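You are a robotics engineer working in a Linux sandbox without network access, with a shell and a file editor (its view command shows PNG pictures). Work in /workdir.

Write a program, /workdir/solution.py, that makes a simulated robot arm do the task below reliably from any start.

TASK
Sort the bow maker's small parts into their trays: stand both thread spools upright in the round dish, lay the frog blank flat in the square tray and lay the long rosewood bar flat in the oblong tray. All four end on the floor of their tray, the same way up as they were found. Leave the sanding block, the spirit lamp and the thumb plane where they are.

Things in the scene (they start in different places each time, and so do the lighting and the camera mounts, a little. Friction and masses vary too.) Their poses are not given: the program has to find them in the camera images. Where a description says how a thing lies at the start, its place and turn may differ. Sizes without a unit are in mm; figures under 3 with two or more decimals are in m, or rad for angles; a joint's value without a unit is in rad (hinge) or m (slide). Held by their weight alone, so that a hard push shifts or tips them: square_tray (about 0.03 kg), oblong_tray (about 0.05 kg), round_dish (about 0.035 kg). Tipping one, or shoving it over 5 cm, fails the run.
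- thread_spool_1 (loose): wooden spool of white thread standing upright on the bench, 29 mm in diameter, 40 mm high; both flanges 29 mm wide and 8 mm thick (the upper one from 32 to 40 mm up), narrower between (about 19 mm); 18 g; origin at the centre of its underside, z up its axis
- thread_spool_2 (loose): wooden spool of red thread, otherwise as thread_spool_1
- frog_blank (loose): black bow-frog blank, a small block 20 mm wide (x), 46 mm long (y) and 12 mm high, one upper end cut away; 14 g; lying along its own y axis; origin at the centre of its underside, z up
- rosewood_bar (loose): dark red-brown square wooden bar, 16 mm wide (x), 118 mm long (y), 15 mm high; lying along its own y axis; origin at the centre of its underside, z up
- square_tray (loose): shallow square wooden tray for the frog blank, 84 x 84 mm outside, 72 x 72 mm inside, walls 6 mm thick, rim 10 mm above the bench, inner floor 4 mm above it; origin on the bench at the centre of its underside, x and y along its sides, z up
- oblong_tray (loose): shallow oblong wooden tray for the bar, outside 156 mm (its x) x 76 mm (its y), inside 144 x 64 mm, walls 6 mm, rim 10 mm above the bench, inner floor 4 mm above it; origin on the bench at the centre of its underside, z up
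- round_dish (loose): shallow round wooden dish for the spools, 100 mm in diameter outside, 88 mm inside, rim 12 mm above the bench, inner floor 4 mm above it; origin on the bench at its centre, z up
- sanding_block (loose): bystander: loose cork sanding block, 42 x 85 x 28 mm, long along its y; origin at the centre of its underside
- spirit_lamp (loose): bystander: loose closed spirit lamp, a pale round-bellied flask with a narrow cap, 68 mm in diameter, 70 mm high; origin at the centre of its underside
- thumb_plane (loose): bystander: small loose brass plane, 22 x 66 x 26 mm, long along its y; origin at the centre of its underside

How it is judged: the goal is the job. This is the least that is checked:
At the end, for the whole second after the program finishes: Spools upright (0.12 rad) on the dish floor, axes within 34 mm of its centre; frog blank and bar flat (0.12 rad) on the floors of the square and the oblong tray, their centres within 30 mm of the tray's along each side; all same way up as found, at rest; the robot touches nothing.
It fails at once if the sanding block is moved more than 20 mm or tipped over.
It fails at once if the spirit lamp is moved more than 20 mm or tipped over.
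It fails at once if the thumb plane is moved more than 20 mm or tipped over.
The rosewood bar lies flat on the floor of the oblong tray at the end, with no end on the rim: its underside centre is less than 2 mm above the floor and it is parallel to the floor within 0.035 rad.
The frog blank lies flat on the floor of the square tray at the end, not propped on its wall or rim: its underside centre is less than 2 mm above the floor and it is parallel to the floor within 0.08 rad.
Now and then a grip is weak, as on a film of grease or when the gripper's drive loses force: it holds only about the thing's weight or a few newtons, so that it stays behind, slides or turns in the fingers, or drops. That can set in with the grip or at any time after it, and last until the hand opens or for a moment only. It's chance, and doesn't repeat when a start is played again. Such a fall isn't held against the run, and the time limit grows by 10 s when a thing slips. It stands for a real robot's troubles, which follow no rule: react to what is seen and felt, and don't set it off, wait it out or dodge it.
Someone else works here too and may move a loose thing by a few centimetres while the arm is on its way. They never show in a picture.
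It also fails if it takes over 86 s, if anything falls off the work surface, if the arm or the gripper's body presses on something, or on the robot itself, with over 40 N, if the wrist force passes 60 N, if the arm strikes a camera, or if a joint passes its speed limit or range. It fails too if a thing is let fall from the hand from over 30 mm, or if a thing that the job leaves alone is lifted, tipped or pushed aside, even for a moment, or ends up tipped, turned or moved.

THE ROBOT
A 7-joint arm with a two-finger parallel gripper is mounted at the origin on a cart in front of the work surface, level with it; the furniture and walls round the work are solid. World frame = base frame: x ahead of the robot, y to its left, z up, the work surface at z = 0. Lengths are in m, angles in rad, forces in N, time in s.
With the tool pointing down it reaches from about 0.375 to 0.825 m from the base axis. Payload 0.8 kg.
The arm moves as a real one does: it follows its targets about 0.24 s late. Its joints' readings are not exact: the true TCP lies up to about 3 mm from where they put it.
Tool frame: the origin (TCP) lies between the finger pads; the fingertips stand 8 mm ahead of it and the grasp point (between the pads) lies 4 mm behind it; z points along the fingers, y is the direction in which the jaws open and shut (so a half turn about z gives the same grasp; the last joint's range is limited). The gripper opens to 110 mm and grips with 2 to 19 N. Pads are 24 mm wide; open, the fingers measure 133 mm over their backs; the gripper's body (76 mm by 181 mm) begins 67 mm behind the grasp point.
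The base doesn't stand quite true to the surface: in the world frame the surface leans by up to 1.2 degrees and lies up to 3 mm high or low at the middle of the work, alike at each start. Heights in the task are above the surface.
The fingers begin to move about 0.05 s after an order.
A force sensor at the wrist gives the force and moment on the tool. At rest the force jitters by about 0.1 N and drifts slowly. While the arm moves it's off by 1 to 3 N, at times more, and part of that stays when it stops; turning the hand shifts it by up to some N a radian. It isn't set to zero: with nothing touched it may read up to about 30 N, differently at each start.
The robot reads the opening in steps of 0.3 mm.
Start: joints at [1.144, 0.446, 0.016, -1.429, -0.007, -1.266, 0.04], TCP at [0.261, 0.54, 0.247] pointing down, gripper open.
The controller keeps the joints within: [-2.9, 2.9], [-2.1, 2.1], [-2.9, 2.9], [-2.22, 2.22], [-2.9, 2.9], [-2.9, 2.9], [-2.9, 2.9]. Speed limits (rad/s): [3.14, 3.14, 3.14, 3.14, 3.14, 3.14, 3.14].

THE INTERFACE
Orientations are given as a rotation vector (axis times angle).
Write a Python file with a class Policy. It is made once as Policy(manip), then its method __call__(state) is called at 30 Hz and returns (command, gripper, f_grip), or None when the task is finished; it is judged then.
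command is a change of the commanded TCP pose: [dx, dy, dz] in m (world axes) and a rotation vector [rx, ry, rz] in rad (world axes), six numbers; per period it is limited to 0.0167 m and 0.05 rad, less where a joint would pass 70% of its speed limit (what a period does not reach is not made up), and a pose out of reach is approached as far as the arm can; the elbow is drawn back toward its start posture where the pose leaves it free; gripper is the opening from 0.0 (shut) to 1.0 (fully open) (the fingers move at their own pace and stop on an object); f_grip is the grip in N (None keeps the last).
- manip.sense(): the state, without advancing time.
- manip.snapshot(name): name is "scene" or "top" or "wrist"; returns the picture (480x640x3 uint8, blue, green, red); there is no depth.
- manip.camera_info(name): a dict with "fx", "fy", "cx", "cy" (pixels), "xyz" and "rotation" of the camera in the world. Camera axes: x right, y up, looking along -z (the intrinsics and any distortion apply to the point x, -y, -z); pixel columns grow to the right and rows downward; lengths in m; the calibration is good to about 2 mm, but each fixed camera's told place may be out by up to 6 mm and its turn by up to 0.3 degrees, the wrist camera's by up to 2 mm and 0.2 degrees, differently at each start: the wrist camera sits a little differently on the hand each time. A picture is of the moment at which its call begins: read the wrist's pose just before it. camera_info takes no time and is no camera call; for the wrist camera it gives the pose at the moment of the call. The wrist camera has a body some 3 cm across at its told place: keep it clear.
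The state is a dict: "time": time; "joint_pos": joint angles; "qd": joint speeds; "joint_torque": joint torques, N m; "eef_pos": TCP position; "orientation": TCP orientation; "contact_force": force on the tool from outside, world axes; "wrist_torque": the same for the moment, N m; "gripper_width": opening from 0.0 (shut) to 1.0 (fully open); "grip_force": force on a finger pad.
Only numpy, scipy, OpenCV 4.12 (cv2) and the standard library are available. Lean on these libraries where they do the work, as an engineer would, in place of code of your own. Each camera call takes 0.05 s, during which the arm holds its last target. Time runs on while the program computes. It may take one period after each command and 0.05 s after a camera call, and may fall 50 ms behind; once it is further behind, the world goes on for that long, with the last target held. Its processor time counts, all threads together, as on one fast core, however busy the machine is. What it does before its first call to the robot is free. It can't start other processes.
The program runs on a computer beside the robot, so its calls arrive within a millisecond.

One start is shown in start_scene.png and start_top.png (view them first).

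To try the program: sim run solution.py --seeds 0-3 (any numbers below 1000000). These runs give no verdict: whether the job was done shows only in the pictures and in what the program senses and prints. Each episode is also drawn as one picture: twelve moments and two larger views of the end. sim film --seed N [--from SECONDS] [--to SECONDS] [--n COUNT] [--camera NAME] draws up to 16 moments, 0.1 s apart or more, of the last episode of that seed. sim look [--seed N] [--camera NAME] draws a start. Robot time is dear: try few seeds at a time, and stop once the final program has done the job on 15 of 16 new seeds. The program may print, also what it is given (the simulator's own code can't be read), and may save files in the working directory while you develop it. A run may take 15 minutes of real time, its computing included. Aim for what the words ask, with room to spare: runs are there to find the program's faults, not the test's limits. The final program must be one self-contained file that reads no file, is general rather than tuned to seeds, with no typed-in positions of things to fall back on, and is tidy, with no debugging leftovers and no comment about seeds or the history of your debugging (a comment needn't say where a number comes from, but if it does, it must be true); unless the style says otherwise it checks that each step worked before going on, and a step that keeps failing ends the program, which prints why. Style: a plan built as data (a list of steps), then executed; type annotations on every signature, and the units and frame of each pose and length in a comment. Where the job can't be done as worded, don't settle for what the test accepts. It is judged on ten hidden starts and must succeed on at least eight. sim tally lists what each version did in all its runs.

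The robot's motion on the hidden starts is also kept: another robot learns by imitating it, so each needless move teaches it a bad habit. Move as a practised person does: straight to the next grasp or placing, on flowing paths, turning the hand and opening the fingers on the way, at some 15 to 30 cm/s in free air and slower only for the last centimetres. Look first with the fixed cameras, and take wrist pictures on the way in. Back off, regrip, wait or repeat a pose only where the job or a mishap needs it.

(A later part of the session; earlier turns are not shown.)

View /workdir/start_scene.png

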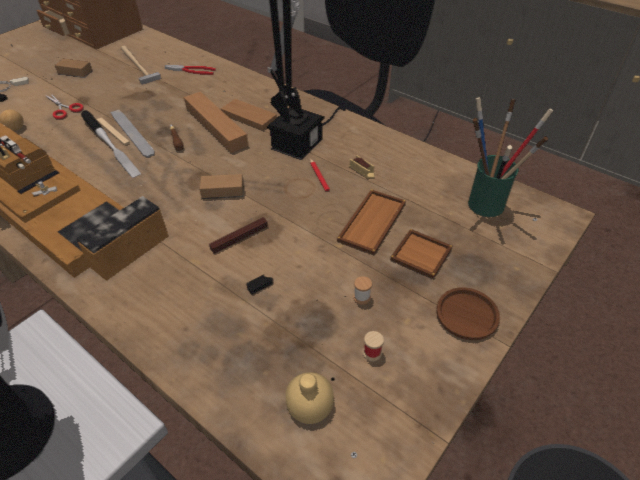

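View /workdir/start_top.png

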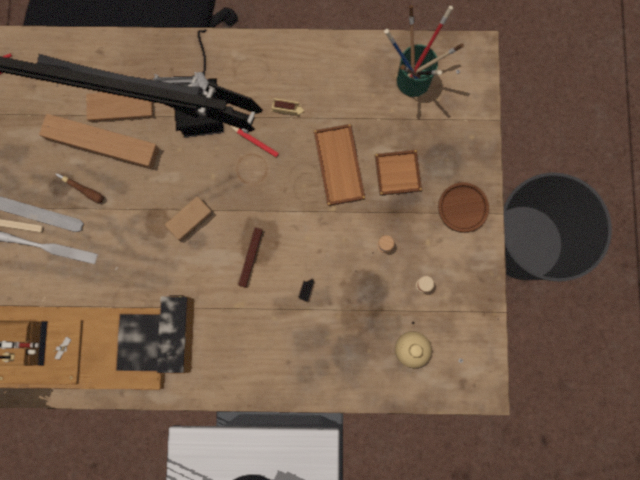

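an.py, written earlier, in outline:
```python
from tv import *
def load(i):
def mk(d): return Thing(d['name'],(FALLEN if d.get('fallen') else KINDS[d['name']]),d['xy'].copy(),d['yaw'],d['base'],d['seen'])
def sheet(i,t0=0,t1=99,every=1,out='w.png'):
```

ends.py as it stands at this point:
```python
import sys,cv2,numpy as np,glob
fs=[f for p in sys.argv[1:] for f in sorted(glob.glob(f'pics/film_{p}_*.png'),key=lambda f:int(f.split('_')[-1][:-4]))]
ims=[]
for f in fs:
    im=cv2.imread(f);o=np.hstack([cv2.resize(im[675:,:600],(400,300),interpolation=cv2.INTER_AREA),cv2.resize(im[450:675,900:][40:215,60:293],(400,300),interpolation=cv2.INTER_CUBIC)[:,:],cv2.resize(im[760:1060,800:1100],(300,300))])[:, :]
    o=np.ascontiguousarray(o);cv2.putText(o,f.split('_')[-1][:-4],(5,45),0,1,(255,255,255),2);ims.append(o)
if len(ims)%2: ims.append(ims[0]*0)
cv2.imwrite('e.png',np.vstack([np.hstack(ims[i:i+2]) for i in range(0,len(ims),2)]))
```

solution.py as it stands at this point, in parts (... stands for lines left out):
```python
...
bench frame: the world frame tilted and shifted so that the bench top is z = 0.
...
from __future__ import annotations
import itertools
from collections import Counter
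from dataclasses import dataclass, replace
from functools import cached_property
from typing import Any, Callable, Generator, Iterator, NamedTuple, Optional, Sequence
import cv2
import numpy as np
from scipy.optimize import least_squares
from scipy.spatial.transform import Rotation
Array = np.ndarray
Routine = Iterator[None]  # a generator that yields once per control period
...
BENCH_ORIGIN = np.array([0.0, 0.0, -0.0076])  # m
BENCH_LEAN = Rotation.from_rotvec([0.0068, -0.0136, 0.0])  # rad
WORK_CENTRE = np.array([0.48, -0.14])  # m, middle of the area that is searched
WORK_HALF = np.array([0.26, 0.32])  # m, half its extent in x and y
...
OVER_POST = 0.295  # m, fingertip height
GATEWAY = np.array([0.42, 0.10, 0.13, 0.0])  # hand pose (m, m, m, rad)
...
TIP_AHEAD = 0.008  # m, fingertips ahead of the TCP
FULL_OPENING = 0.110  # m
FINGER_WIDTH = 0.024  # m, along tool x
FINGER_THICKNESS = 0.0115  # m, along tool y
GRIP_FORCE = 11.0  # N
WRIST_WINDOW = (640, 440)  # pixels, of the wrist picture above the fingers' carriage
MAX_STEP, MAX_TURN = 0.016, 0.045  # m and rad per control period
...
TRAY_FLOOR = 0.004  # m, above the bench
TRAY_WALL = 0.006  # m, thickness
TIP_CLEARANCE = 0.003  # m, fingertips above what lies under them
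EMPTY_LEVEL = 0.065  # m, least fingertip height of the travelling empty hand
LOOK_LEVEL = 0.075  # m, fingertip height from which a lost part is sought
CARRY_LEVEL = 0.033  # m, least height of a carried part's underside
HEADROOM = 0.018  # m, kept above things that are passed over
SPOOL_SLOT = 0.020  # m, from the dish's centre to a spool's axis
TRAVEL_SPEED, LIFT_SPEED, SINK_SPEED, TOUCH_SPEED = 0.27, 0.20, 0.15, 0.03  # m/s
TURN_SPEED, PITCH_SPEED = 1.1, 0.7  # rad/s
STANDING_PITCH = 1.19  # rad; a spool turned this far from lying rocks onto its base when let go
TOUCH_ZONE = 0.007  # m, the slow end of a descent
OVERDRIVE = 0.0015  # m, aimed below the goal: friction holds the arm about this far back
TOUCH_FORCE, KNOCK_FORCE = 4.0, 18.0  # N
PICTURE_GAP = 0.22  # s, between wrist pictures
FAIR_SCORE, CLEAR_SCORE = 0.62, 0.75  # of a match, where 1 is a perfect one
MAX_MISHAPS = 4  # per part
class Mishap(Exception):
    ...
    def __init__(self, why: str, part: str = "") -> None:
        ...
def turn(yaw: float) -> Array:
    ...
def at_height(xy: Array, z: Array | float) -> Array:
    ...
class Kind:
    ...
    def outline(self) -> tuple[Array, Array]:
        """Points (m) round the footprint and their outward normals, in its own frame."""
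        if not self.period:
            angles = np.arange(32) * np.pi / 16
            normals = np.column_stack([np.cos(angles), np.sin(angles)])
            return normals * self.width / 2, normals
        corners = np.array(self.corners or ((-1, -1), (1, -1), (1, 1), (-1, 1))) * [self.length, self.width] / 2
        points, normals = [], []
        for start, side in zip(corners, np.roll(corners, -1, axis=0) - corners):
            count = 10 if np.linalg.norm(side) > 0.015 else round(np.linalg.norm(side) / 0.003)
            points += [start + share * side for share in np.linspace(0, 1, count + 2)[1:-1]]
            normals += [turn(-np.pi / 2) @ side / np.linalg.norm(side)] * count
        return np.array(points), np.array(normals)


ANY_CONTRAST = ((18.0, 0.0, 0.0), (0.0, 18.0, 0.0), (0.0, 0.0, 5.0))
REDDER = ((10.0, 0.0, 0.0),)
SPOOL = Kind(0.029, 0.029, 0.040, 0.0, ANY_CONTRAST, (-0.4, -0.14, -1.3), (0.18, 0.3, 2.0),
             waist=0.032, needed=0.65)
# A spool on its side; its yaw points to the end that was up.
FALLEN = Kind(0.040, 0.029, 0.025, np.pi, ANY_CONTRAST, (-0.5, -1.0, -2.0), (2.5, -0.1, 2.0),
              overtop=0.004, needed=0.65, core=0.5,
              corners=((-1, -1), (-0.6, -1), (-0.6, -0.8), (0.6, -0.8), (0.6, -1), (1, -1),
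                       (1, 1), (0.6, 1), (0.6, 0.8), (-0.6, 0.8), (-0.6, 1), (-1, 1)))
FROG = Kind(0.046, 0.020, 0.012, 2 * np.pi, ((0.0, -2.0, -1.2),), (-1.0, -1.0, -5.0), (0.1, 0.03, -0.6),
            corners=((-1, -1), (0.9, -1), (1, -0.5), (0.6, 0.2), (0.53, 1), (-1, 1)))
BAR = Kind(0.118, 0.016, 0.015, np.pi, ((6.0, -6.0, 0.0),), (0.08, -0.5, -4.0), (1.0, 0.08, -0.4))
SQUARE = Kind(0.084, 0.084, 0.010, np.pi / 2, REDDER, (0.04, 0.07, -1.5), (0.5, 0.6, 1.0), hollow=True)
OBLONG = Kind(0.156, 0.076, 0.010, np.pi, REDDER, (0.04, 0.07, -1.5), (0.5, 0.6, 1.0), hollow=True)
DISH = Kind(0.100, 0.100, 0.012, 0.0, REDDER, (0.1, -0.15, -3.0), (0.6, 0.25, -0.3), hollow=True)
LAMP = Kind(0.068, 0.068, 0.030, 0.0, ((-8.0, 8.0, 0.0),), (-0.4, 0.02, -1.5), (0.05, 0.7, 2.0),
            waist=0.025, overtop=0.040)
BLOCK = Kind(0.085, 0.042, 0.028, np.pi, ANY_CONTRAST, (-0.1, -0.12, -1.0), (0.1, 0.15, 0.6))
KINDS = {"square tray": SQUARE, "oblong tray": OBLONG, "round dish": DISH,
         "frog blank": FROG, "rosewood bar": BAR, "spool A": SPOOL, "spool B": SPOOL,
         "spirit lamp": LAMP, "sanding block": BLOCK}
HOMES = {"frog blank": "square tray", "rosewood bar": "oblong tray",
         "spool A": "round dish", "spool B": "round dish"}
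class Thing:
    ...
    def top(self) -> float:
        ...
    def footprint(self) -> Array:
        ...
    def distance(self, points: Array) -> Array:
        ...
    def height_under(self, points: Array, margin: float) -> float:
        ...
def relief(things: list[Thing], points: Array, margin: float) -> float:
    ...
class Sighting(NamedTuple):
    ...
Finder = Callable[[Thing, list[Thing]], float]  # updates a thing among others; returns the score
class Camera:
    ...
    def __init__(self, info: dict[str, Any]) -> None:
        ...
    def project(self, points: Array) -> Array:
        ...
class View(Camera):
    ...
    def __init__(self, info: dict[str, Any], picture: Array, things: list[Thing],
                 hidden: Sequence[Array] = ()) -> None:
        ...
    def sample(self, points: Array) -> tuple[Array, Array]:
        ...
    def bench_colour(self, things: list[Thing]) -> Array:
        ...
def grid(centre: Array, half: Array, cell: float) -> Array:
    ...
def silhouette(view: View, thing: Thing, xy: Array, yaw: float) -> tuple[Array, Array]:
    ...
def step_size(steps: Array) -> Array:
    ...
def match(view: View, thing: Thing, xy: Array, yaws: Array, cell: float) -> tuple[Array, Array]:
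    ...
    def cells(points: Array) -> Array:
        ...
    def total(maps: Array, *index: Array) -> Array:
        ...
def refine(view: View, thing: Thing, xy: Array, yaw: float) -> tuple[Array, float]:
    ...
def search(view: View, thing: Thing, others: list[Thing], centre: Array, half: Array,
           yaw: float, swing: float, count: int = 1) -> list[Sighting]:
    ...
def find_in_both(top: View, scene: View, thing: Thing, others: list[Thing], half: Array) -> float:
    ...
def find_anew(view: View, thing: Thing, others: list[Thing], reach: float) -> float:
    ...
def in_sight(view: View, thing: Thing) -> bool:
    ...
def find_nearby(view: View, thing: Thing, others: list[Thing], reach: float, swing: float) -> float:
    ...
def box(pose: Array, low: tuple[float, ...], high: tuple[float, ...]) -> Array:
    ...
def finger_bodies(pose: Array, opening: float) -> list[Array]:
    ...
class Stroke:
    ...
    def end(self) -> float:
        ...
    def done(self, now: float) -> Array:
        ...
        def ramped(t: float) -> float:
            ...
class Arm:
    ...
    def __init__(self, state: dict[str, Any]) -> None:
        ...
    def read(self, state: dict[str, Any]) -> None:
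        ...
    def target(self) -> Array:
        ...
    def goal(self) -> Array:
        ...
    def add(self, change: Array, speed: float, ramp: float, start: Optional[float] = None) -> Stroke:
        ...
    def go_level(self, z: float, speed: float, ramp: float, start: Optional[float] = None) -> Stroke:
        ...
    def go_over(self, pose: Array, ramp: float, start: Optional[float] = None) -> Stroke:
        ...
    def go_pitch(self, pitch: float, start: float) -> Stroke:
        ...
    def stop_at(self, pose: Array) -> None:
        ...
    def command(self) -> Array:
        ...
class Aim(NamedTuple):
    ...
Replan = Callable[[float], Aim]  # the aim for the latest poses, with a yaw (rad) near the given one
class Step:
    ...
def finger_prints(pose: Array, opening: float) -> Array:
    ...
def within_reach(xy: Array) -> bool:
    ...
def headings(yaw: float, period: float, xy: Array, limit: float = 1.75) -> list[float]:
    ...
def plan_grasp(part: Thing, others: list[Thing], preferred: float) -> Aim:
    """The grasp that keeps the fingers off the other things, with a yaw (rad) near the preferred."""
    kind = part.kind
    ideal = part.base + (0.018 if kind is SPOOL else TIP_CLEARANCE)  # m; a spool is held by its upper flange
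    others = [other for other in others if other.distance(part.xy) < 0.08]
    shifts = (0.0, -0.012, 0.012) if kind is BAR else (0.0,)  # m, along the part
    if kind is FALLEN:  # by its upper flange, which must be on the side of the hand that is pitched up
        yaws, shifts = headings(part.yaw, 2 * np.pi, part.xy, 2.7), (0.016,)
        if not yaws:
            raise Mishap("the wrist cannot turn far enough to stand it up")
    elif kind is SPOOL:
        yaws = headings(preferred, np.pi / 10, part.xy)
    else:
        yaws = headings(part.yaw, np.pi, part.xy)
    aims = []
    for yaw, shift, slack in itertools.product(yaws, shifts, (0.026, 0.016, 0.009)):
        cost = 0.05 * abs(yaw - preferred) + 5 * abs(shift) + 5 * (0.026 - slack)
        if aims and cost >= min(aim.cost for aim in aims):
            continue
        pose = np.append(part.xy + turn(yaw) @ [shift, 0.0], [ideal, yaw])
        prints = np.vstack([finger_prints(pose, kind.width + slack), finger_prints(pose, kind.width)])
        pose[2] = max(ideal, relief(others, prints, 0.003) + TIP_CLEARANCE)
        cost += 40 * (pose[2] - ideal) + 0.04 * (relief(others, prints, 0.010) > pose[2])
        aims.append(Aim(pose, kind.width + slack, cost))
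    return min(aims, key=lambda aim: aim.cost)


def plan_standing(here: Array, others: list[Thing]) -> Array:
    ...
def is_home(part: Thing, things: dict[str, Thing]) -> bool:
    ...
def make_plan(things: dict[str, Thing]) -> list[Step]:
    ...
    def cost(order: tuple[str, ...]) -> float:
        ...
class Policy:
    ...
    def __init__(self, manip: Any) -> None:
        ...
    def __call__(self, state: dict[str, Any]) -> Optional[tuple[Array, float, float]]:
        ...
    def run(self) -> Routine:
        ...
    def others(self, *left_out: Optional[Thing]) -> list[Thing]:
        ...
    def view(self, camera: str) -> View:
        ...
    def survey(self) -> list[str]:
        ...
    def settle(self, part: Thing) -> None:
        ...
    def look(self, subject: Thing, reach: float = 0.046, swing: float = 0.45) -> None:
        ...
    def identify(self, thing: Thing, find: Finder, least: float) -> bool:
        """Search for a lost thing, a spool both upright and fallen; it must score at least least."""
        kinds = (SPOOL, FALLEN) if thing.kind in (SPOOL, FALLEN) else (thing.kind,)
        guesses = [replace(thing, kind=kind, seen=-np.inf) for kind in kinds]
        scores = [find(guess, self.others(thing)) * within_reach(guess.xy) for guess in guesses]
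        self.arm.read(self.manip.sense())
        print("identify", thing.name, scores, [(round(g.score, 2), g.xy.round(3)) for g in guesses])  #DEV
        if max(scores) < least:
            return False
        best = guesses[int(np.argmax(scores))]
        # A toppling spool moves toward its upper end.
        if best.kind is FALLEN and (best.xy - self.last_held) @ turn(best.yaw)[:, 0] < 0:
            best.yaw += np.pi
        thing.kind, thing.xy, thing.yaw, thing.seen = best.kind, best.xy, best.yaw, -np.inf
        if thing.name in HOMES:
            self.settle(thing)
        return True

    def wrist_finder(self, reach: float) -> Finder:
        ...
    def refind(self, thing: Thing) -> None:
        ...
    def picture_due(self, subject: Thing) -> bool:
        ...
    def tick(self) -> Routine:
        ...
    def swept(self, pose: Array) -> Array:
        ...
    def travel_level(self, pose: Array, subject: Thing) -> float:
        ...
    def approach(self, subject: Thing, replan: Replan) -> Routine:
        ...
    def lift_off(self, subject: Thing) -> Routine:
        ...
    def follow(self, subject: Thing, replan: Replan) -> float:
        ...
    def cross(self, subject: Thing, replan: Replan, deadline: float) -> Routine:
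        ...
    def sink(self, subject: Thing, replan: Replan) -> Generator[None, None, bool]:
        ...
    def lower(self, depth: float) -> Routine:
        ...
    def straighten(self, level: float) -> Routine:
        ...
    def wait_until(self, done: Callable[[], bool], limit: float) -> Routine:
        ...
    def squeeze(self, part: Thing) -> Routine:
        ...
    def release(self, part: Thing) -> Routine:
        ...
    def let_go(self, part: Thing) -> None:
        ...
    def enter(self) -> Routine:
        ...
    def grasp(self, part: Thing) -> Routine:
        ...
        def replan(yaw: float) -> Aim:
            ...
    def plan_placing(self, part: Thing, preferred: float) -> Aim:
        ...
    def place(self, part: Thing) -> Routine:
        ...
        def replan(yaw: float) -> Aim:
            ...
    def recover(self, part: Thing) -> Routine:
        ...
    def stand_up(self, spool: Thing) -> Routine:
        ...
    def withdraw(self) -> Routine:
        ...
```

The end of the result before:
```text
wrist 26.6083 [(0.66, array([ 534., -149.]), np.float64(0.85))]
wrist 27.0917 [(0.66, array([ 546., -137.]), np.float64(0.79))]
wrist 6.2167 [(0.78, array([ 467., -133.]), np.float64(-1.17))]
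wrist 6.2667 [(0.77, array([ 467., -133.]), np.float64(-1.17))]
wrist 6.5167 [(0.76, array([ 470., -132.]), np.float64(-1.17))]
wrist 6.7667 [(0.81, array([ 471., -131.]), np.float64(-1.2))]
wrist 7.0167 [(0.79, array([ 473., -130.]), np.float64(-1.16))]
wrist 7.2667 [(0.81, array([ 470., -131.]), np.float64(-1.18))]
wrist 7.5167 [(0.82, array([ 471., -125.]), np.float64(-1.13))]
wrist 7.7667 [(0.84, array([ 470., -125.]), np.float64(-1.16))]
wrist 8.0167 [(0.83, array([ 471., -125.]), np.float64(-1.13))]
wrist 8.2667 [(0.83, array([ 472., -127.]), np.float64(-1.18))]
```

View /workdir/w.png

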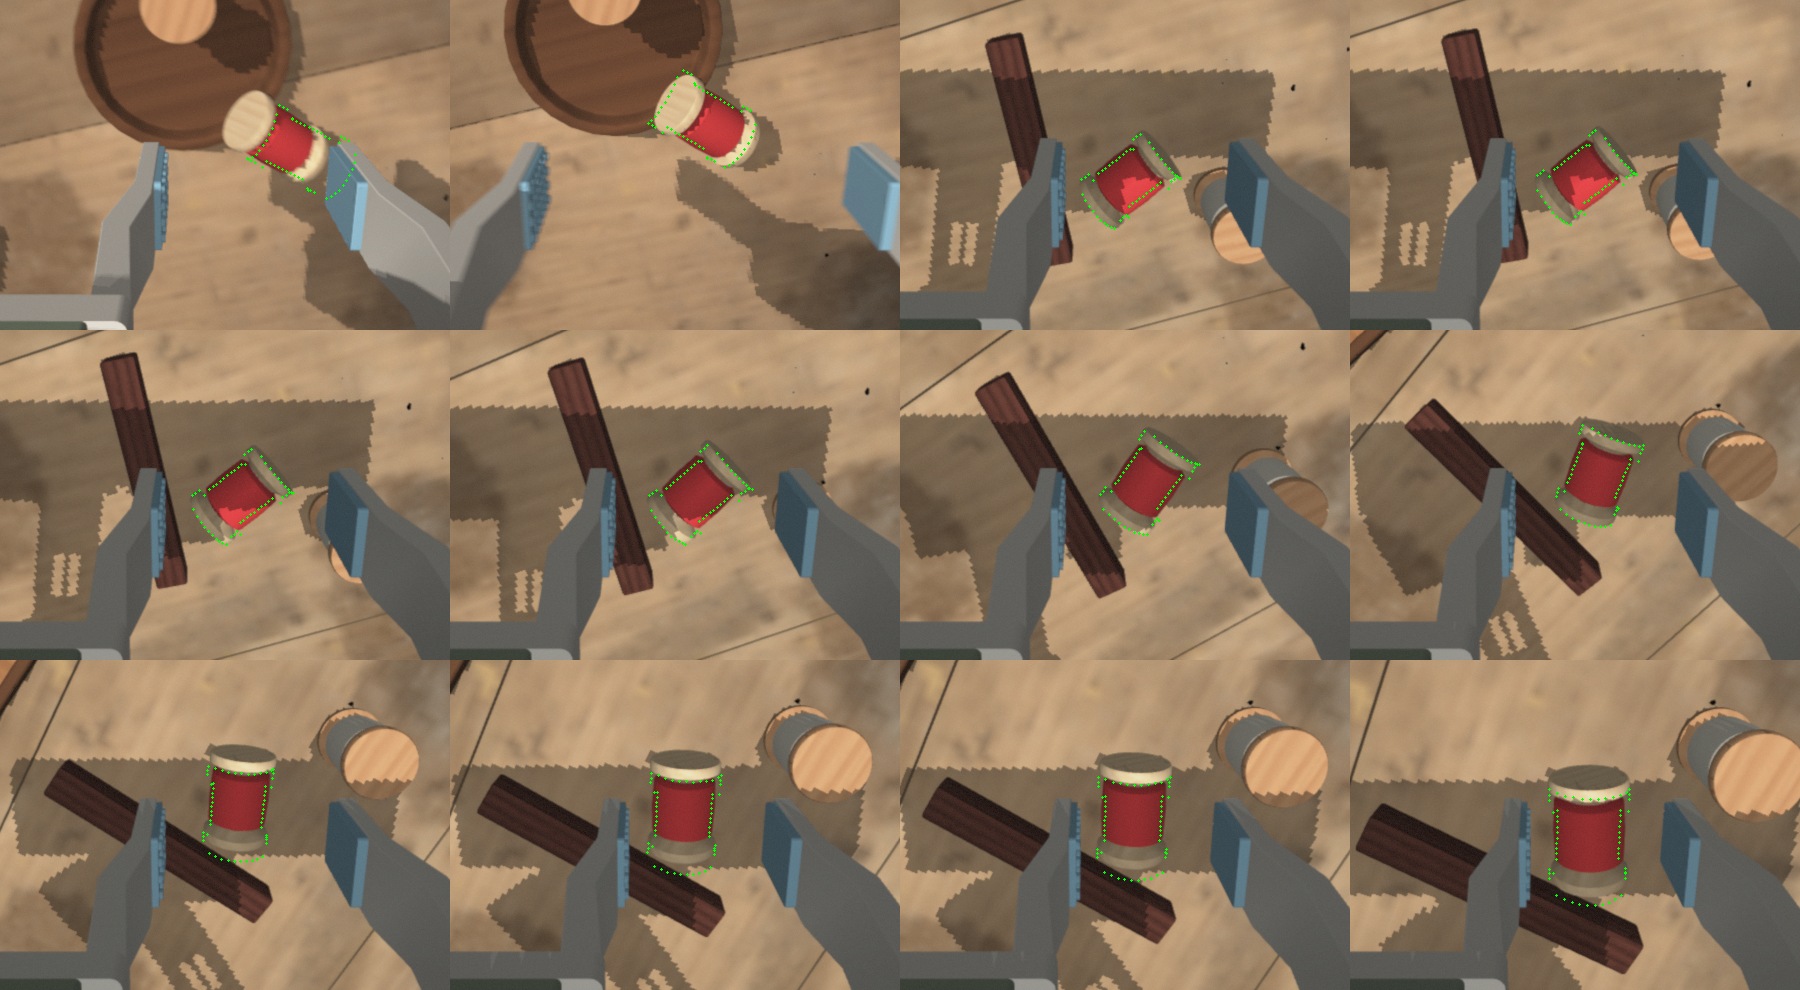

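```bash
cd /workdir; sed -i 's/0\.6, -0\.8/0.8, -0.9/g; s/0\.6, 0\.8)/0.8, 0.9)/g; s/(-0\.6, -1)/(-0.8, -1)/; s/(0\.6, -1)/(0.8, -1)/; s/(0\.6, 1)/(0.8, 1)/; s/(-0\.6, 1)/(-0.8, 1)/; s/core=0.5,/core=0.66,/' solution.py; grep -n -A5 "^FALLEN" solution.py
sed -i 's/count = 10 if np.linalg.norm(side) > 0.015 else round(np.linalg.norm(side) \/ 0.003)/count = 10 if np.linalg.norm(side) > 0.015 else round(np.linalg.norm(side) \/ 0.003)/' solution.py
python3 - <<'E'
from an import *
ims=[]
for i,t0,t1,xy,base in(('-11.975',26.5,27.2,[.548,-.129],.008),('6.195',6,8.3,[.47,-.12],0)):
  log,pics,ev=load(i)
  T=[mk(d) for d in pics[0][4]][:3]
  for k,(c,st,ci,im,x) in enumerate(pics):
    if t0<st['time']<t1 and c=='wrist':
        a=Arm(st);v=View(ci,im,T,finger_bodies(a.pose,a.opening));im=im.copy();o=[]
        for kind,col in((FALLEN,(0,255,0)),):
            t=Thing('s',kind,np.array(xy),0,base);s=find_anew(v,t,[],.07);draw(im,v,t,col);o.append((round(s,2),(t.xy*1000).round(),round(t.yaw,2)))
        print(c,st['time'],o)
E
python3 mk.py; sim run inj.py --seeds 11-12 | tee out.txt; python3 ends.py $(grep -o "film_[0-9]*" out.txt | head -1 | cut -c6-)
```

View /workdir/e.png

```text
131:FALLEN = Kind(0.040, 0.029, 0.025, np.pi, ANY_CONTRAST, (-0.5, -1.0, -2.0), (2.5, -0.1, 2.0),
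132-              overtop=0.004, needed=0.65, core=0.66,
133-              corners=((-1, -1), (-0.8, -1), (-0.8, -0.9), (0.8, -0.9), (0.8, -1), (1, -1),
134-                       (1, 1), (0.8, 1), (0.8, 0.9), (-0.8, 0.9), (-0.8, 1), (-1, 1)))
135-FROG = Kind(0.046, 0.020, 0.012, 2 * np.pi, ((0.0, -2.0, -1.2),), (-1.0, -1.0, -5.0), (0.1, 0.03, -0.6),
136-            corners=((-1, -1), (0.9, -1), (1, -0.5), (0.6, 0.2), (0.53, 1), (-1, 1)))
wrist 26.6083 [(0.67, array([ 534., -149.]), np.float64(0.84))]
wrist 27.0917 [(0.5, array([ 546., -135.]), np.float64(0.88))]
wrist 6.2167 [(0.58, array([ 464., -132.]), np.float64(0.32))]
wrist 6.2667 [(0.58, array([ 465., -132.]), np.float64(0.34))]
wrist 6.5167 [(0.55, array([ 469., -130.]), np.float64(0.35))]
wrist 6.7667 [(0.56, array([ 471., -131.]), np.float64(-1.13))]
wrist 7.0167 [(0.6, array([ 472., -130.]), np.float64(-1.13))]
wrist 7.2667 [(0.62, array([ 470., -131.]), np.float64(-1.16))]
wrist 7.5167 [(0.61, array([ 473., -130.]), np.float64(-1.15))]
wrist 7.7667 [(0.68, array([ 482., -124.]), np.float64(0.18))]
wrist 8.0167 [(0.76, array([ 482., -124.]), np.float64(0.18))]
wrist 8.2667 [(0.68, array([ 472., -129.]), np.float64(-1.17))]
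seed 11: ran (35.78 s, 1.44 s of it while the program computed)
  peaks (forces smoothed over 0.04 s; joint_speed as a share of its limit): {'wrist_N': 19.59, 'joint_speed': 0.28}
  printed:
    id -11.975
    survey 0.57 [0.99, 0.98, 0.96, 0.85, 0.86, 0.96, 0.95, 0.95, 0.94]
    inject rosewood bar 5.69 [ 460. -153.   37.  138.]
    6.1 s, place rosewood bar: it slipped out of the fingers
    identify rosewood bar [0.2616007626056671] [(0.26, array([ 0.544, -0.156]))]
    identify rosewood bar [0.8374999761581421] [(0.84, array([ 0.498, -0.166]))]
    inject spool B 16.54 [ 606. -114.   45. -159.]
    inject frog blank 21.19 [ 529. -323.   40. -197.]
    21.6 s, place frog blank: it slipped out of the fingers
    identify frog blank [0.9761037826538086] [(0.98, array([ 0.537, -0.349]))]
    inject spool A 25.82 [ 493. -186.   55. -219.]
    26.2 s, place spool A: it slipped out of the fingers
    identify spool A [0.5389662384986877, 0.7358908653259277] [(0.54, array([ 0.547, -0.135])), (0.74, array([ 0.549, -0.15 ]))]
    identify spool A [0.7629987597465515, 0.48735281825065613] [(0.76, array([ 0.618, -0.194])), (0.49, array([ 0.564, -0.147]))]
    30.1 s, grasp spool A: the spool A is not where it was
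    identify spool A [0.5015820860862732, 0.2887784540653229] [(0.5, array([ 0.609, -0.226])), (0.29, array([ 0.617, -0.141]))]
    identify spool A [0.668688178062439, 0.6006343364715576] [(0.67, array([ 0.711, -0.221])), (0.6, array([ 0.559, -0.161]))]
    32.7 s, grasp spool A: the spool A is not where it was
    identify spool A [0.4797656834125519, 0.16025124490261078] [(0.48, array([ 0.739, -0.224])), (0.16, array([ 0.731, -0.234]))]
    identify spool A [0.5146892666816711, 0.20648756623268127] [(0.51, array([ 0.661, -0.214])), (0.21, array([ 0.68 , -0.225]))]
    identify spool A [np.float64(0.7237016160789164), np.float64(0.5579106536380977)] [(np.float64(0.72), array([ 0.677, -0.221])), (np.float64(0.56), array([ 0.563, -0.134]))]
    identify spool A [0.5358407497406006, 0.20968739688396454] [(0.54, array([ 0.683, -0.284])), (0.21, array([ 0.69 , -0.276]))]
    33.4 s, recover spool A: no camera shows the spool A
    identify spool A [0.48422950506210327, 0.1284347027540207] [(0.48, array([ 0.739, -0.225])), (0.13, array([ 0.718, -0.224]))]
    identify spool A [0.4872192144393921, 0.17379815876483917] [(0.49, array([ 0.738, -0.225])), (0.17, array([ 0.67 , -0.225]))]
    identify spool A [np.float64(0.7345334178687892), np.float64(0.5637780681900451)] [(np.float64(0.73), array([ 0.678, -0.221])), (np.float64(0.56), array([ 0.562, -0.134]))]
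    identify spool A [0.5431864857673645, 0.22812344133853912] [(0.54, array([ 0.692, -0.285])), (0.23, array([ 0.691, -0.268]))]
    33.7 s, recover spool A: no camera shows the spool A
    Stopped: this step keeps failing.
seed 12: ran (11.42 s, 0.82 s of it while the program computed)
  peaks (forces smoothed over 0.04 s; joint_speed as a share of its limit): {'wrist_N': 1.89, 'joint_speed': 0.22}
  printed:
    id 6.195
    survey 0.45 [0.97, 0.9, 0.97, 0.92, 0.78, 0.99, 0.96, 0.98, 0.94]
    inject spool B 4.95 [ 473.  -48.   47. -311.]
    5.3 s, place spool B: it slipped out of the fingers
    identify spool B [0.4311770796775818, 0.6951932907104492] [(0.43, array([ 0.497, -0.185])), (0.7, array([ 0.487, -0.115]))]
    identify spool B [0.6421208381652832, 0.6099712252616882] [(0.64, array([ 0.589, -0.149])), (0.61, array([ 0.488, -0.121]))]
    8.6 s, grasp spool B: the spool B is not where it was
    identify spool B [0.45602402091026306, 0.14376200735569] [(0.46, array([ 0.586, -0.116])), (0.14, array([ 0.597, -0.139]))]
    identify spool B [0.5282148122787476, 0.3114951550960541] [(0.53, array([ 0.611, -0.123])), (0.31, array([ 0.501, -0.13 ]))]
    identify spool B [np.float64(0.5082529741265788), 0.0] [(np.float64(0.51), array([ 0.513, -0.111])), (np.float64(0.49), array([ 0.591, -0.142]))]
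    identify spool B [0.4573732912540436, 0.1558457612991333] [(0.46, array([ 0.584, -0.133])), (0.16, array([ 0.592, -0.14 ]))]
    9.3 s, recover spool B: no camera shows the spool B
    identify spool B [0.5347787737846375, 0.13026265799999237] [(0.53, array([ 0.612, -0.117])), (0.13, array([ 0.596, -0.143]))]
    identify spool B [0.5311130881309509, 0.38821685314178467] [(0.53, array([ 0.612, -0.117])), (0.39, array([ 0.502, -0.124]))]
    identify spool B [np.float64(0.5428691932747008), 0.0] [(np.float64(0.54), array([ 0.487, -0.071])), (np.float64(0.48), array([ 0.591, -0.142]))]
    identify spool B [0.46794378757476807, 0.16029858589172363] [(0.47, array([ 0.568, -0.173])), (0.16, array([ 0.593, -0.14 ]))]
    9.5 s, recover spool B: no camera shows the spool B
    identify spool B [0.5250893831253052, 0.1283101737499237] [(0.53, array([ 0.611, -0.117])), (0.13, array([ 0.596, -0.144]))]
    identify spool B [0.5227898955345154, 0.4205903112888336] [(0.52, array([ 0.612, -0.117])), (0.42, array([ 0.503, -0.124]))]
    identify spool B [np.float64(0.5027394901865782), 0.0] [(np.float64(0.5), array([ 0.492, -0.072])), (np.float64(0.49), array([ 0.591, -0.142]))]
    identify spool B [0.478727787733078, 0.15545272827148438] [(0.48, array([ 0.566, -0.174])), (0.16, array([ 0.592, -0.14 ]))]
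    9.8 s, recover spool B: no camera shows the spool B
    Stopped: this step keeps failing.
seed 11 drawn, picture: /workdir/pics/film_37_11.png
seed 12 drawn, picture: /workdir/pics/film_37_12.png
2 run
```

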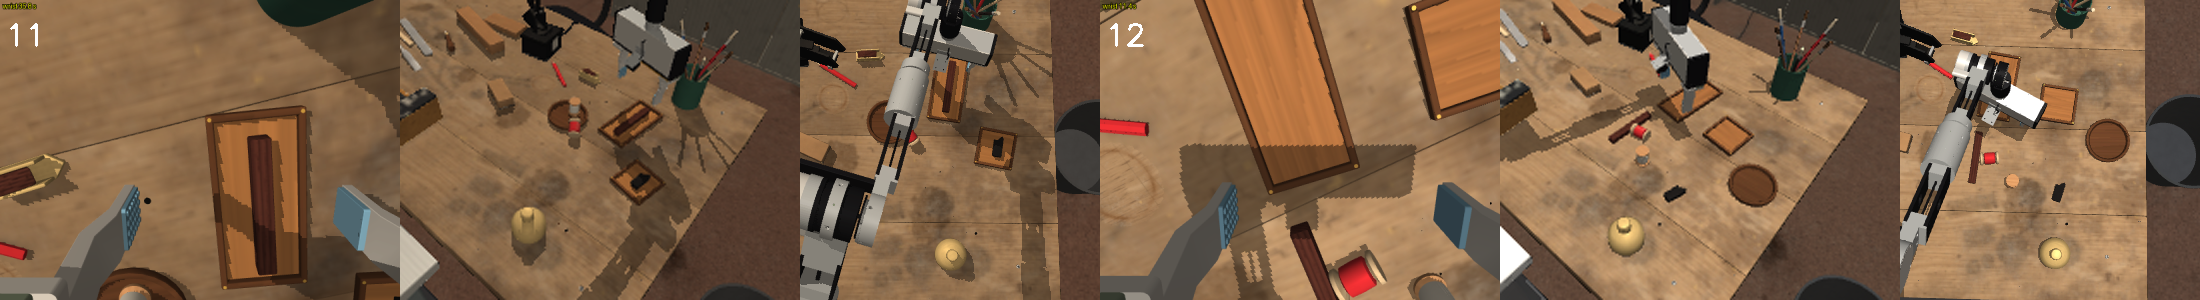

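```bash
cd /workdir; python3 - <<'E'
s=open('solution.py').read()
i=s.index("              overtop=0.004, needed");j=s.index("FROG = ")
s=s[:i]+'''              overtop=0.004, needed=0.65, core=0.5,
              corners=((-1, -1), (-0.6, -1), (-0.6, -0.8), (0.6, -0.8), (0.6, -1), (1, -1),
                       (1, 1), (0.6, 1), (0.6, 0.8), (-0.6, 0.8), (-0.6, 1), (-1, 1)))
'''+s[j:]
s=s.replace("2.7), (0.016,)","2.7), (0.019,)")
open('solution.py','w').write(s)
E
cp d/old/run_* d/; cat > st.py <<'E'
from an import *
import solution
C=[];TF=[];S=[];Fa=[];FF=[]
for f in sorted(glob.glob('d/run_*')):
  i=f[6:-4];log,pics,ev=load(i)
  for c,st,ci,im,x in pics:
    if c!='wrist' or not x: continue
    sub,held,hold,bef,aft=x;T=[mk(d) for d in aft if d['name']!=held];a=Arm(st);H=finger_bodies(a.pose,a.opening)
    v=View(ci,im,T,H)
    for t,d in zip([mk(d) for d in aft],aft):
        if abs(d['seen']-st['time'])>.02: continue
        if t.kind is SPOOL and d['score']>.8:
            col,cl=v.sample(at_height(t.xy+(t.footprint()-t.xy)*.6,t.top)[None])
            C.append(np.median(col[cl],0))
            if a.pose[2]>.05 and in_sight(v,t):
                o=[u for u in T if u.name!=t.name]
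                S.append(search(v,t,o,t.xy,np.full(2,.01),0,0)[0].score);FF.append(search(v,replace(t,kind=FALLEN),o,t.xy,np.full(2,.04),0,4)[0].score)
        if t.kind in(SQUARE,OBLONG,DISH):
            col,cl=v.sample(at_height(t.xy+(t.footprint()-t.xy)*.7,.004)[None]);TF.append((t.kind is DISH,*np.median(col[cl],0)))
    if not held and a.pose[2]>.05 and i not in('6.195','-11.975'):
        g=Thing('g',SPOOL,a.pose[:2]);big=[replace(u,kind=replace(DISH,hollow=False,width=.06,length=.06)) if u.kind is SPOOL else u for u in T]
        Fa.append([search(v,replace(g,kind=k),big,g.xy,np.full(2,.095),0,4)[0].score for k in(SPOOL,FALLEN)])
q=[0,1,10,50,90,99,100];TF=np.array(TF)
print('spool',len(C),np.percentile(C,q,axis=0).T);print('floor',np.percentile(TF[TF[:,0]==0,1:],q,axis=0).T);print('dish',np.percentile(TF[TF[:,0]==1,1:],q,axis=0).T)
print('true',np.percentile(S,q),'fallen on upright',np.percentile(FF,q));print('false',np.percentile(Fa,q,axis=0).T)
E
OMP_NUM_THREADS=1 python3 st.py
```

```text
spool 113 [[-0.24 -0.24 -0.16 -0.05  0.09  0.09  0.09]
 [-0.14 -0.12 -0.05 -0.02  0.08  0.08  0.09]
 [-0.7  -0.69 -0.46  0.11  0.42  0.48  0.49]]
floor [[ 0.08  0.1   0.13  0.16  0.17  0.18  0.18]
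 [ 0.08  0.09  0.13  0.16  0.18  0.19  0.2 ]
 [-0.76 -0.76 -0.6  -0.07  0.05  0.12  0.15]]
dish [[ 0.13  0.14  0.15  0.19  0.22  0.24  0.24]
 [-0.03 -0.    0.01  0.05  0.09  0.1   0.1 ]
 [-1.19 -1.13 -1.04 -0.63 -0.55 -0.49 -0.45]]
true [0.78 0.78 0.85 0.98 1.   1.   1.  ] fallen on upright [0.12 0.13 0.14 0.17 0.4  0.72 0.73]
false [[0.39 0.4  0.45 0.56 0.71 0.82 0.83]
 [0.09 0.11 0.12 0.18 0.54 0.8  0.81]]
```

```bash
cd /workdir; sed -i 's/(-0.4, -0.14, -1.3), (0.18, 0.3, 2.0)/(-0.4, -0.15, -1.1), (0.14, 0.13, 2.0)/' solution.py; python3 - <<'E'
s=open('st.py').read()
s=s.replace("        Fa.append([search(v,replace(g,kind=k),big,g.xy,np.full(2,.095),0,4)[0].score for k in(SPOOL,FALLEN)])","""        R=[search(v,replace(g,kind=k),big,g.xy,np.full(2,.095),0,4)[0] for k in(SPOOL,FALLEN)];Fa.append([r.score for r in R])
        for r,k in zip(R,(SPOOL,FALLEN)):
            if r.score>.66:
                m=im.copy();draw(m,v,Thing('',k,r.xy,r.yaw));cv2.putText(m,'%.2f'%r.score,(5,25),0,.8,(255,255,255),2);B.append((r.score,cv2.resize(m,(480,360),interpolation=cv2.INTER_AREA)))""").replace("C=[];","B=[];C=[];")
s+="""
B=[b[1] for b in sorted(B,key=lambda b:-b[0])][:16]
while len(B)%4: B.append(B[0]*0)
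cv2.imwrite('w.png',np.vstack([np.hstack(B[i:i+4]) for i in range(0,len(B),4)]))
"""
open('st.py','w').write(s)
E
OMP_NUM_THREADS=1 python3 st.py | tail -3
```

View /workdir/w.png

```text
true [0.78 0.78 0.85 0.98 1.   1.   1.  ] fallen on upright [0.12 0.13 0.14 0.17 0.4  0.72 0.73]
false [[0.39 0.4  0.45 0.52 0.63 0.78 0.82]
 [0.09 0.11 0.12 0.18 0.54 0.8  0.81]]
```

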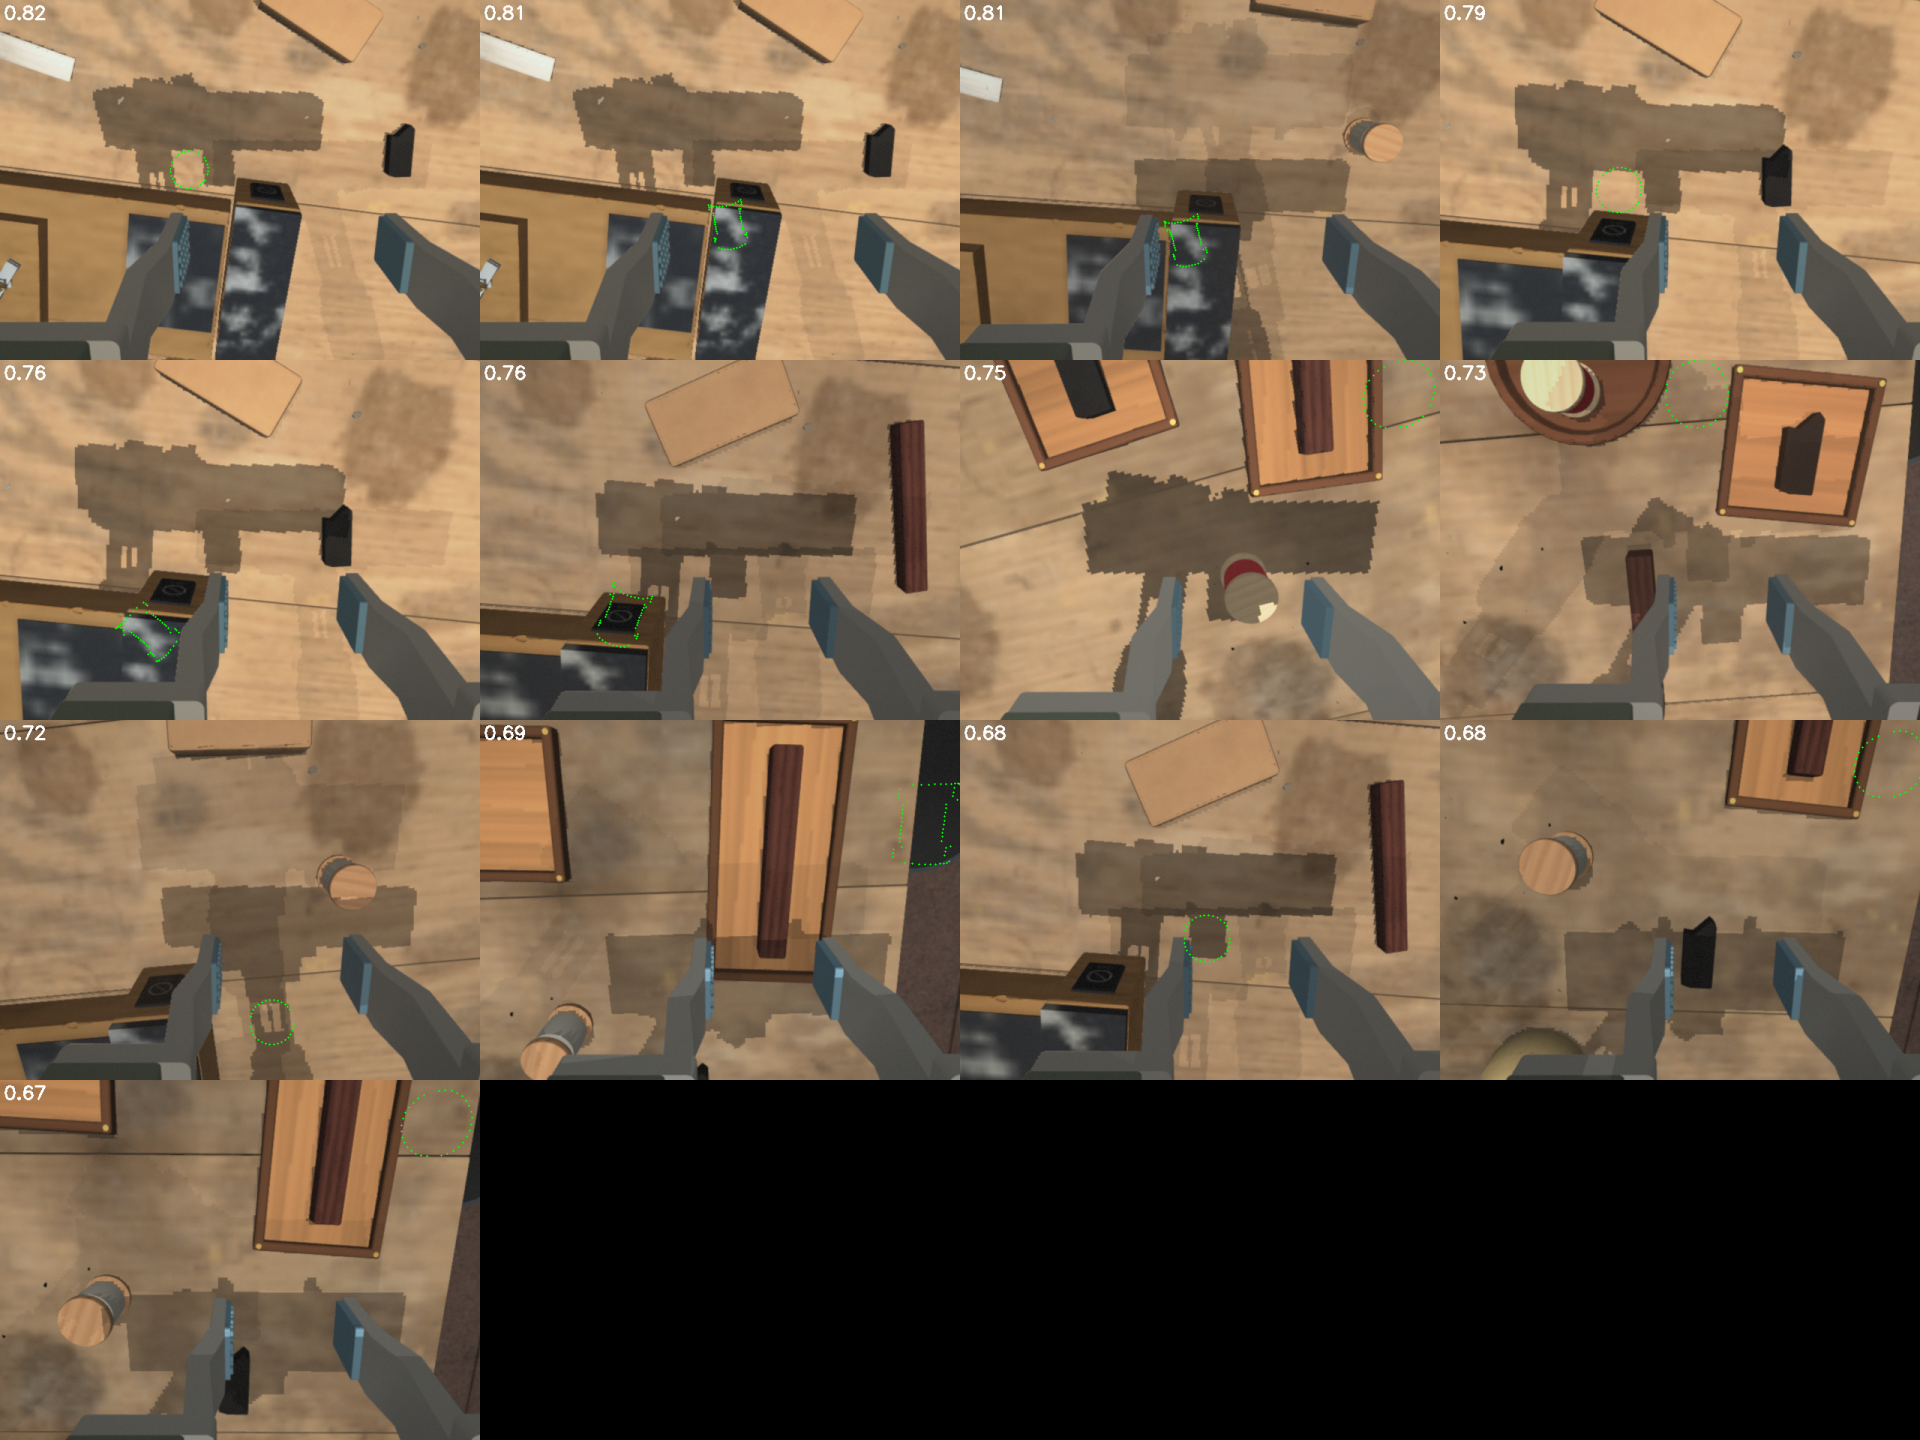

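```bash
cd /workdir; python3 - <<'E'
s=open('solution.py').read()
a="        scores = [find(guess, self.others(thing)) * within_reach(guess.xy) for guess in guesses]\n"
assert a in s
s=s.replace(a,"""        # A plain disc is the easiest shape for shadows to mimic, so it must match better.
        scores = [(find(guess, self.others(thing)) - 0.1 * (guess.kind is SPOOL)) * within_reach(guess.xy)
                  for guess in guesses]
""")
open('solution.py','w').write(s)
E
rm d/run_*; python3 mk.py; sim run inj.py --seeds 11-12 | tee out.txt; python3 ends.py $(grep -o "film_[0-9]*" out.txt | head -1 | cut -c6-)
```

View /workdir/e.png

```text
seed 11: ran (41.69 s, 1.23 s of it while the program computed)
  peaks (forces smoothed over 0.04 s; joint_speed as a share of its limit): {'wrist_N': 19.66, 'joint_speed': 0.35}
  printed:
    id -11.975
    survey 0.40 [0.99, 0.98, 0.96, 0.85, 0.86, 0.96, 0.95, 0.95, 0.94]
    inject rosewood bar 5.52 [ 460. -153.   37.  137.]
    5.9 s, place rosewood bar: it slipped out of the fingers
    identify rosewood bar [0.2578306496143341] [(0.26, array([ 0.544, -0.156]))]
    identify rosewood bar [0.8374999761581421] [(0.84, array([ 0.492, -0.168]))]
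    inject spool B 16.40 [ 608. -112.   45. -158.]
    inject frog blank 21.12 [ 528. -324.   40. -198.]
    21.5 s, place frog blank: it slipped out of the fingers
    identify frog blank [0.9786794781684875] [(0.98, array([ 0.537, -0.349]))]
    inject spool A 25.75 [ 494. -185.   55. -187.]
    26.2 s, place spool A: it slipped out of the fingers
    identify spool A [0.3308525621891022, 0.7498773336410522] [(0.43, array([ 0.546, -0.085])), (0.75, array([ 0.55 , -0.154]))]
    identify spool A [0.42142429351806643, 0.6081186532974243] [(0.52, array([ 0.535, -0.153])), (0.61, array([ 0.562, -0.152]))]
    identify spool A [-0.1, 0.0] [(np.float64(0.42), array([ 0.56 , -0.114])), (np.float64(0.16), array([ 0.56 , -0.114]))]
    identify spool A [0.42889984846115115, 0.7771807909011841] [(0.53, array([ 0.505, -0.197])), (0.78, array([ 0.553, -0.16 ]))]
    30.1 s, stand_up spool A: the spool A is not where it was
    identify spool A [0.32386707663536074, 0.5684861540794373] [(0.42, array([ 0.554, -0.158])), (0.57, array([ 0.563, -0.156]))]
    identify spool A [0.437403404712677, 0.662406325340271] [(0.54, array([ 0.582, -0.056])), (0.66, array([ 0.563, -0.156]))]
    33.3 s, stand_up spool A: the spool A is not where it was
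    identify spool A [0.2753616213798523, 0.6016720533370972] [(0.38, array([ 0.555, -0.159])), (0.6, array([ 0.554, -0.162]))]
    identify spool A [0.3578922688961029, 0.6704966425895691] [(0.46, array([ 0.489, -0.147])), (0.67, array([ 0.562, -0.156]))]
    36.4 s, stand_up spool A: the spool A is not where it was
    identify spool A [0.3099240899085999, 0.6097131967544556] [(0.41, array([ 0.554, -0.159])), (0.61, array([ 0.554, -0.161]))]
    identify spool A [0.37268161177635195, 0.6801799535751343] [(0.47, array([ 0.646, -0.105])), (0.68, array([ 0.563, -0.156]))]
    39.6 s, stand_up spool A: the spool A is not where it was
    Stopped: this step keeps failing.
seed 12: ran (9.09 s, 0.79 s of it while the program computed)
  peaks (forces smoothed over 0.04 s; joint_speed as a share of its limit): {'wrist_N': 2.48, 'joint_speed': 0.22}
  printed:
    id 6.195
    survey 0.52 [0.97, 0.9, 0.97, 0.92, 0.78, 0.99, 0.96, 0.98, 0.94]
    inject spool B 5.02 [ 474.  -48.   47. -311.]
    5.4 s, place spool B: it slipped out of the fingers
    identify spool B [0.3281110167503357, 0.5206500291824341] [(0.43, array([ 0.497, -0.185])), (0.52, array([ 0.48 , -0.066]))]
    identify spool B [0.41416951417922976, 0.48772746324539185] [(0.51, array([ 0.461, -0.069])), (0.49, array([ 0.488, -0.075]))]
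    identify spool B [np.float64(0.516657599395306), 0.0] [(np.float64(0.62), array([ 0.457, -0.067])), (np.float64(0.2), array([ 0.497, -0.133]))]
    identify spool B [0.446400785446167, 0.4557688534259796] [(0.55, array([ 0.503, -0.062])), (0.46, array([ 0.447, -0.103]))]
    6.8 s, recover spool B: no camera shows the spool B
    identify spool B [0.47323729991912844, 0.5568870306015015] [(0.57, array([ 0.461, -0.071])), (0.56, array([ 0.485, -0.068]))]
    identify spool B [0.44470920562744143, 0.5666550993919373] [(0.54, array([ 0.461, -0.071])), (0.57, array([ 0.483, -0.066]))]
    identify spool B [np.float64(0.5221222098574582), 0.0] [(np.float64(0.62), array([ 0.429, -0.196])), (np.float64(0.2), array([ 0.497, -0.133]))]
    identify spool B [0.3969850778579712, 0.4714174270629883] [(0.5, array([ 0.505, -0.064])), (0.47, array([ 0.467, -0.103]))]
    7.0 s, recover spool B: no camera shows the spool B
    identify spool B [0.47118391990661623, 0.5403861403465271] [(0.57, array([ 0.461, -0.071])), (0.54, array([ 0.492, -0.074]))]
    identify spool B [0.45351805686950686, 0.5271100401878357] [(0.55, array([ 0.46 , -0.071])), (0.53, array([ 0.492, -0.072]))]
    identify spool B [np.float64(0.47848435722566207), 0.0] [(np.float64(0.58), array([ 0.432, -0.199])), (np.float64(0.2), array([ 0.497, -0.133]))]
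    identify spool B [0.41258742809295657, 0.38007161021232605] [(0.51, array([ 0.505, -0.064])), (0.38, array([ 0.475, -0.068]))]
    7.2 s, recover spool B: no camera shows the spool B
    identify spool B [0.4472102165222168, 0.5275907516479492] [(0.55, array([ 0.461, -0.071])), (0.53, array([ 0.491, -0.072]))]
    identify spool B [0.4495055913925171, 0.5330106019973755] [(0.55, array([ 0.461, -0.071])), (0.53, array([ 0.49 , -0.072]))]
    identify spool B [np.float64(0.482156798373253), 0.0] [(np.float64(0.58), array([ 0.432, -0.199])), (np.float64(0.21), array([ 0.497, -0.133]))]
    identify spool B [0.40774192810058596, 0.3908448815345764] [(0.51, array([ 0.504, -0.064])), (0.39, array([ 0.479, -0.077]))]
    7.4 s, recover spool B: no camera shows the spool B
    Stopped: this step keeps failing.
seed 11 drawn, picture: /workdir/pics/film_39_11.png
seed 12 drawn, picture: /workdir/pics/film_39_12.png
2 run
```

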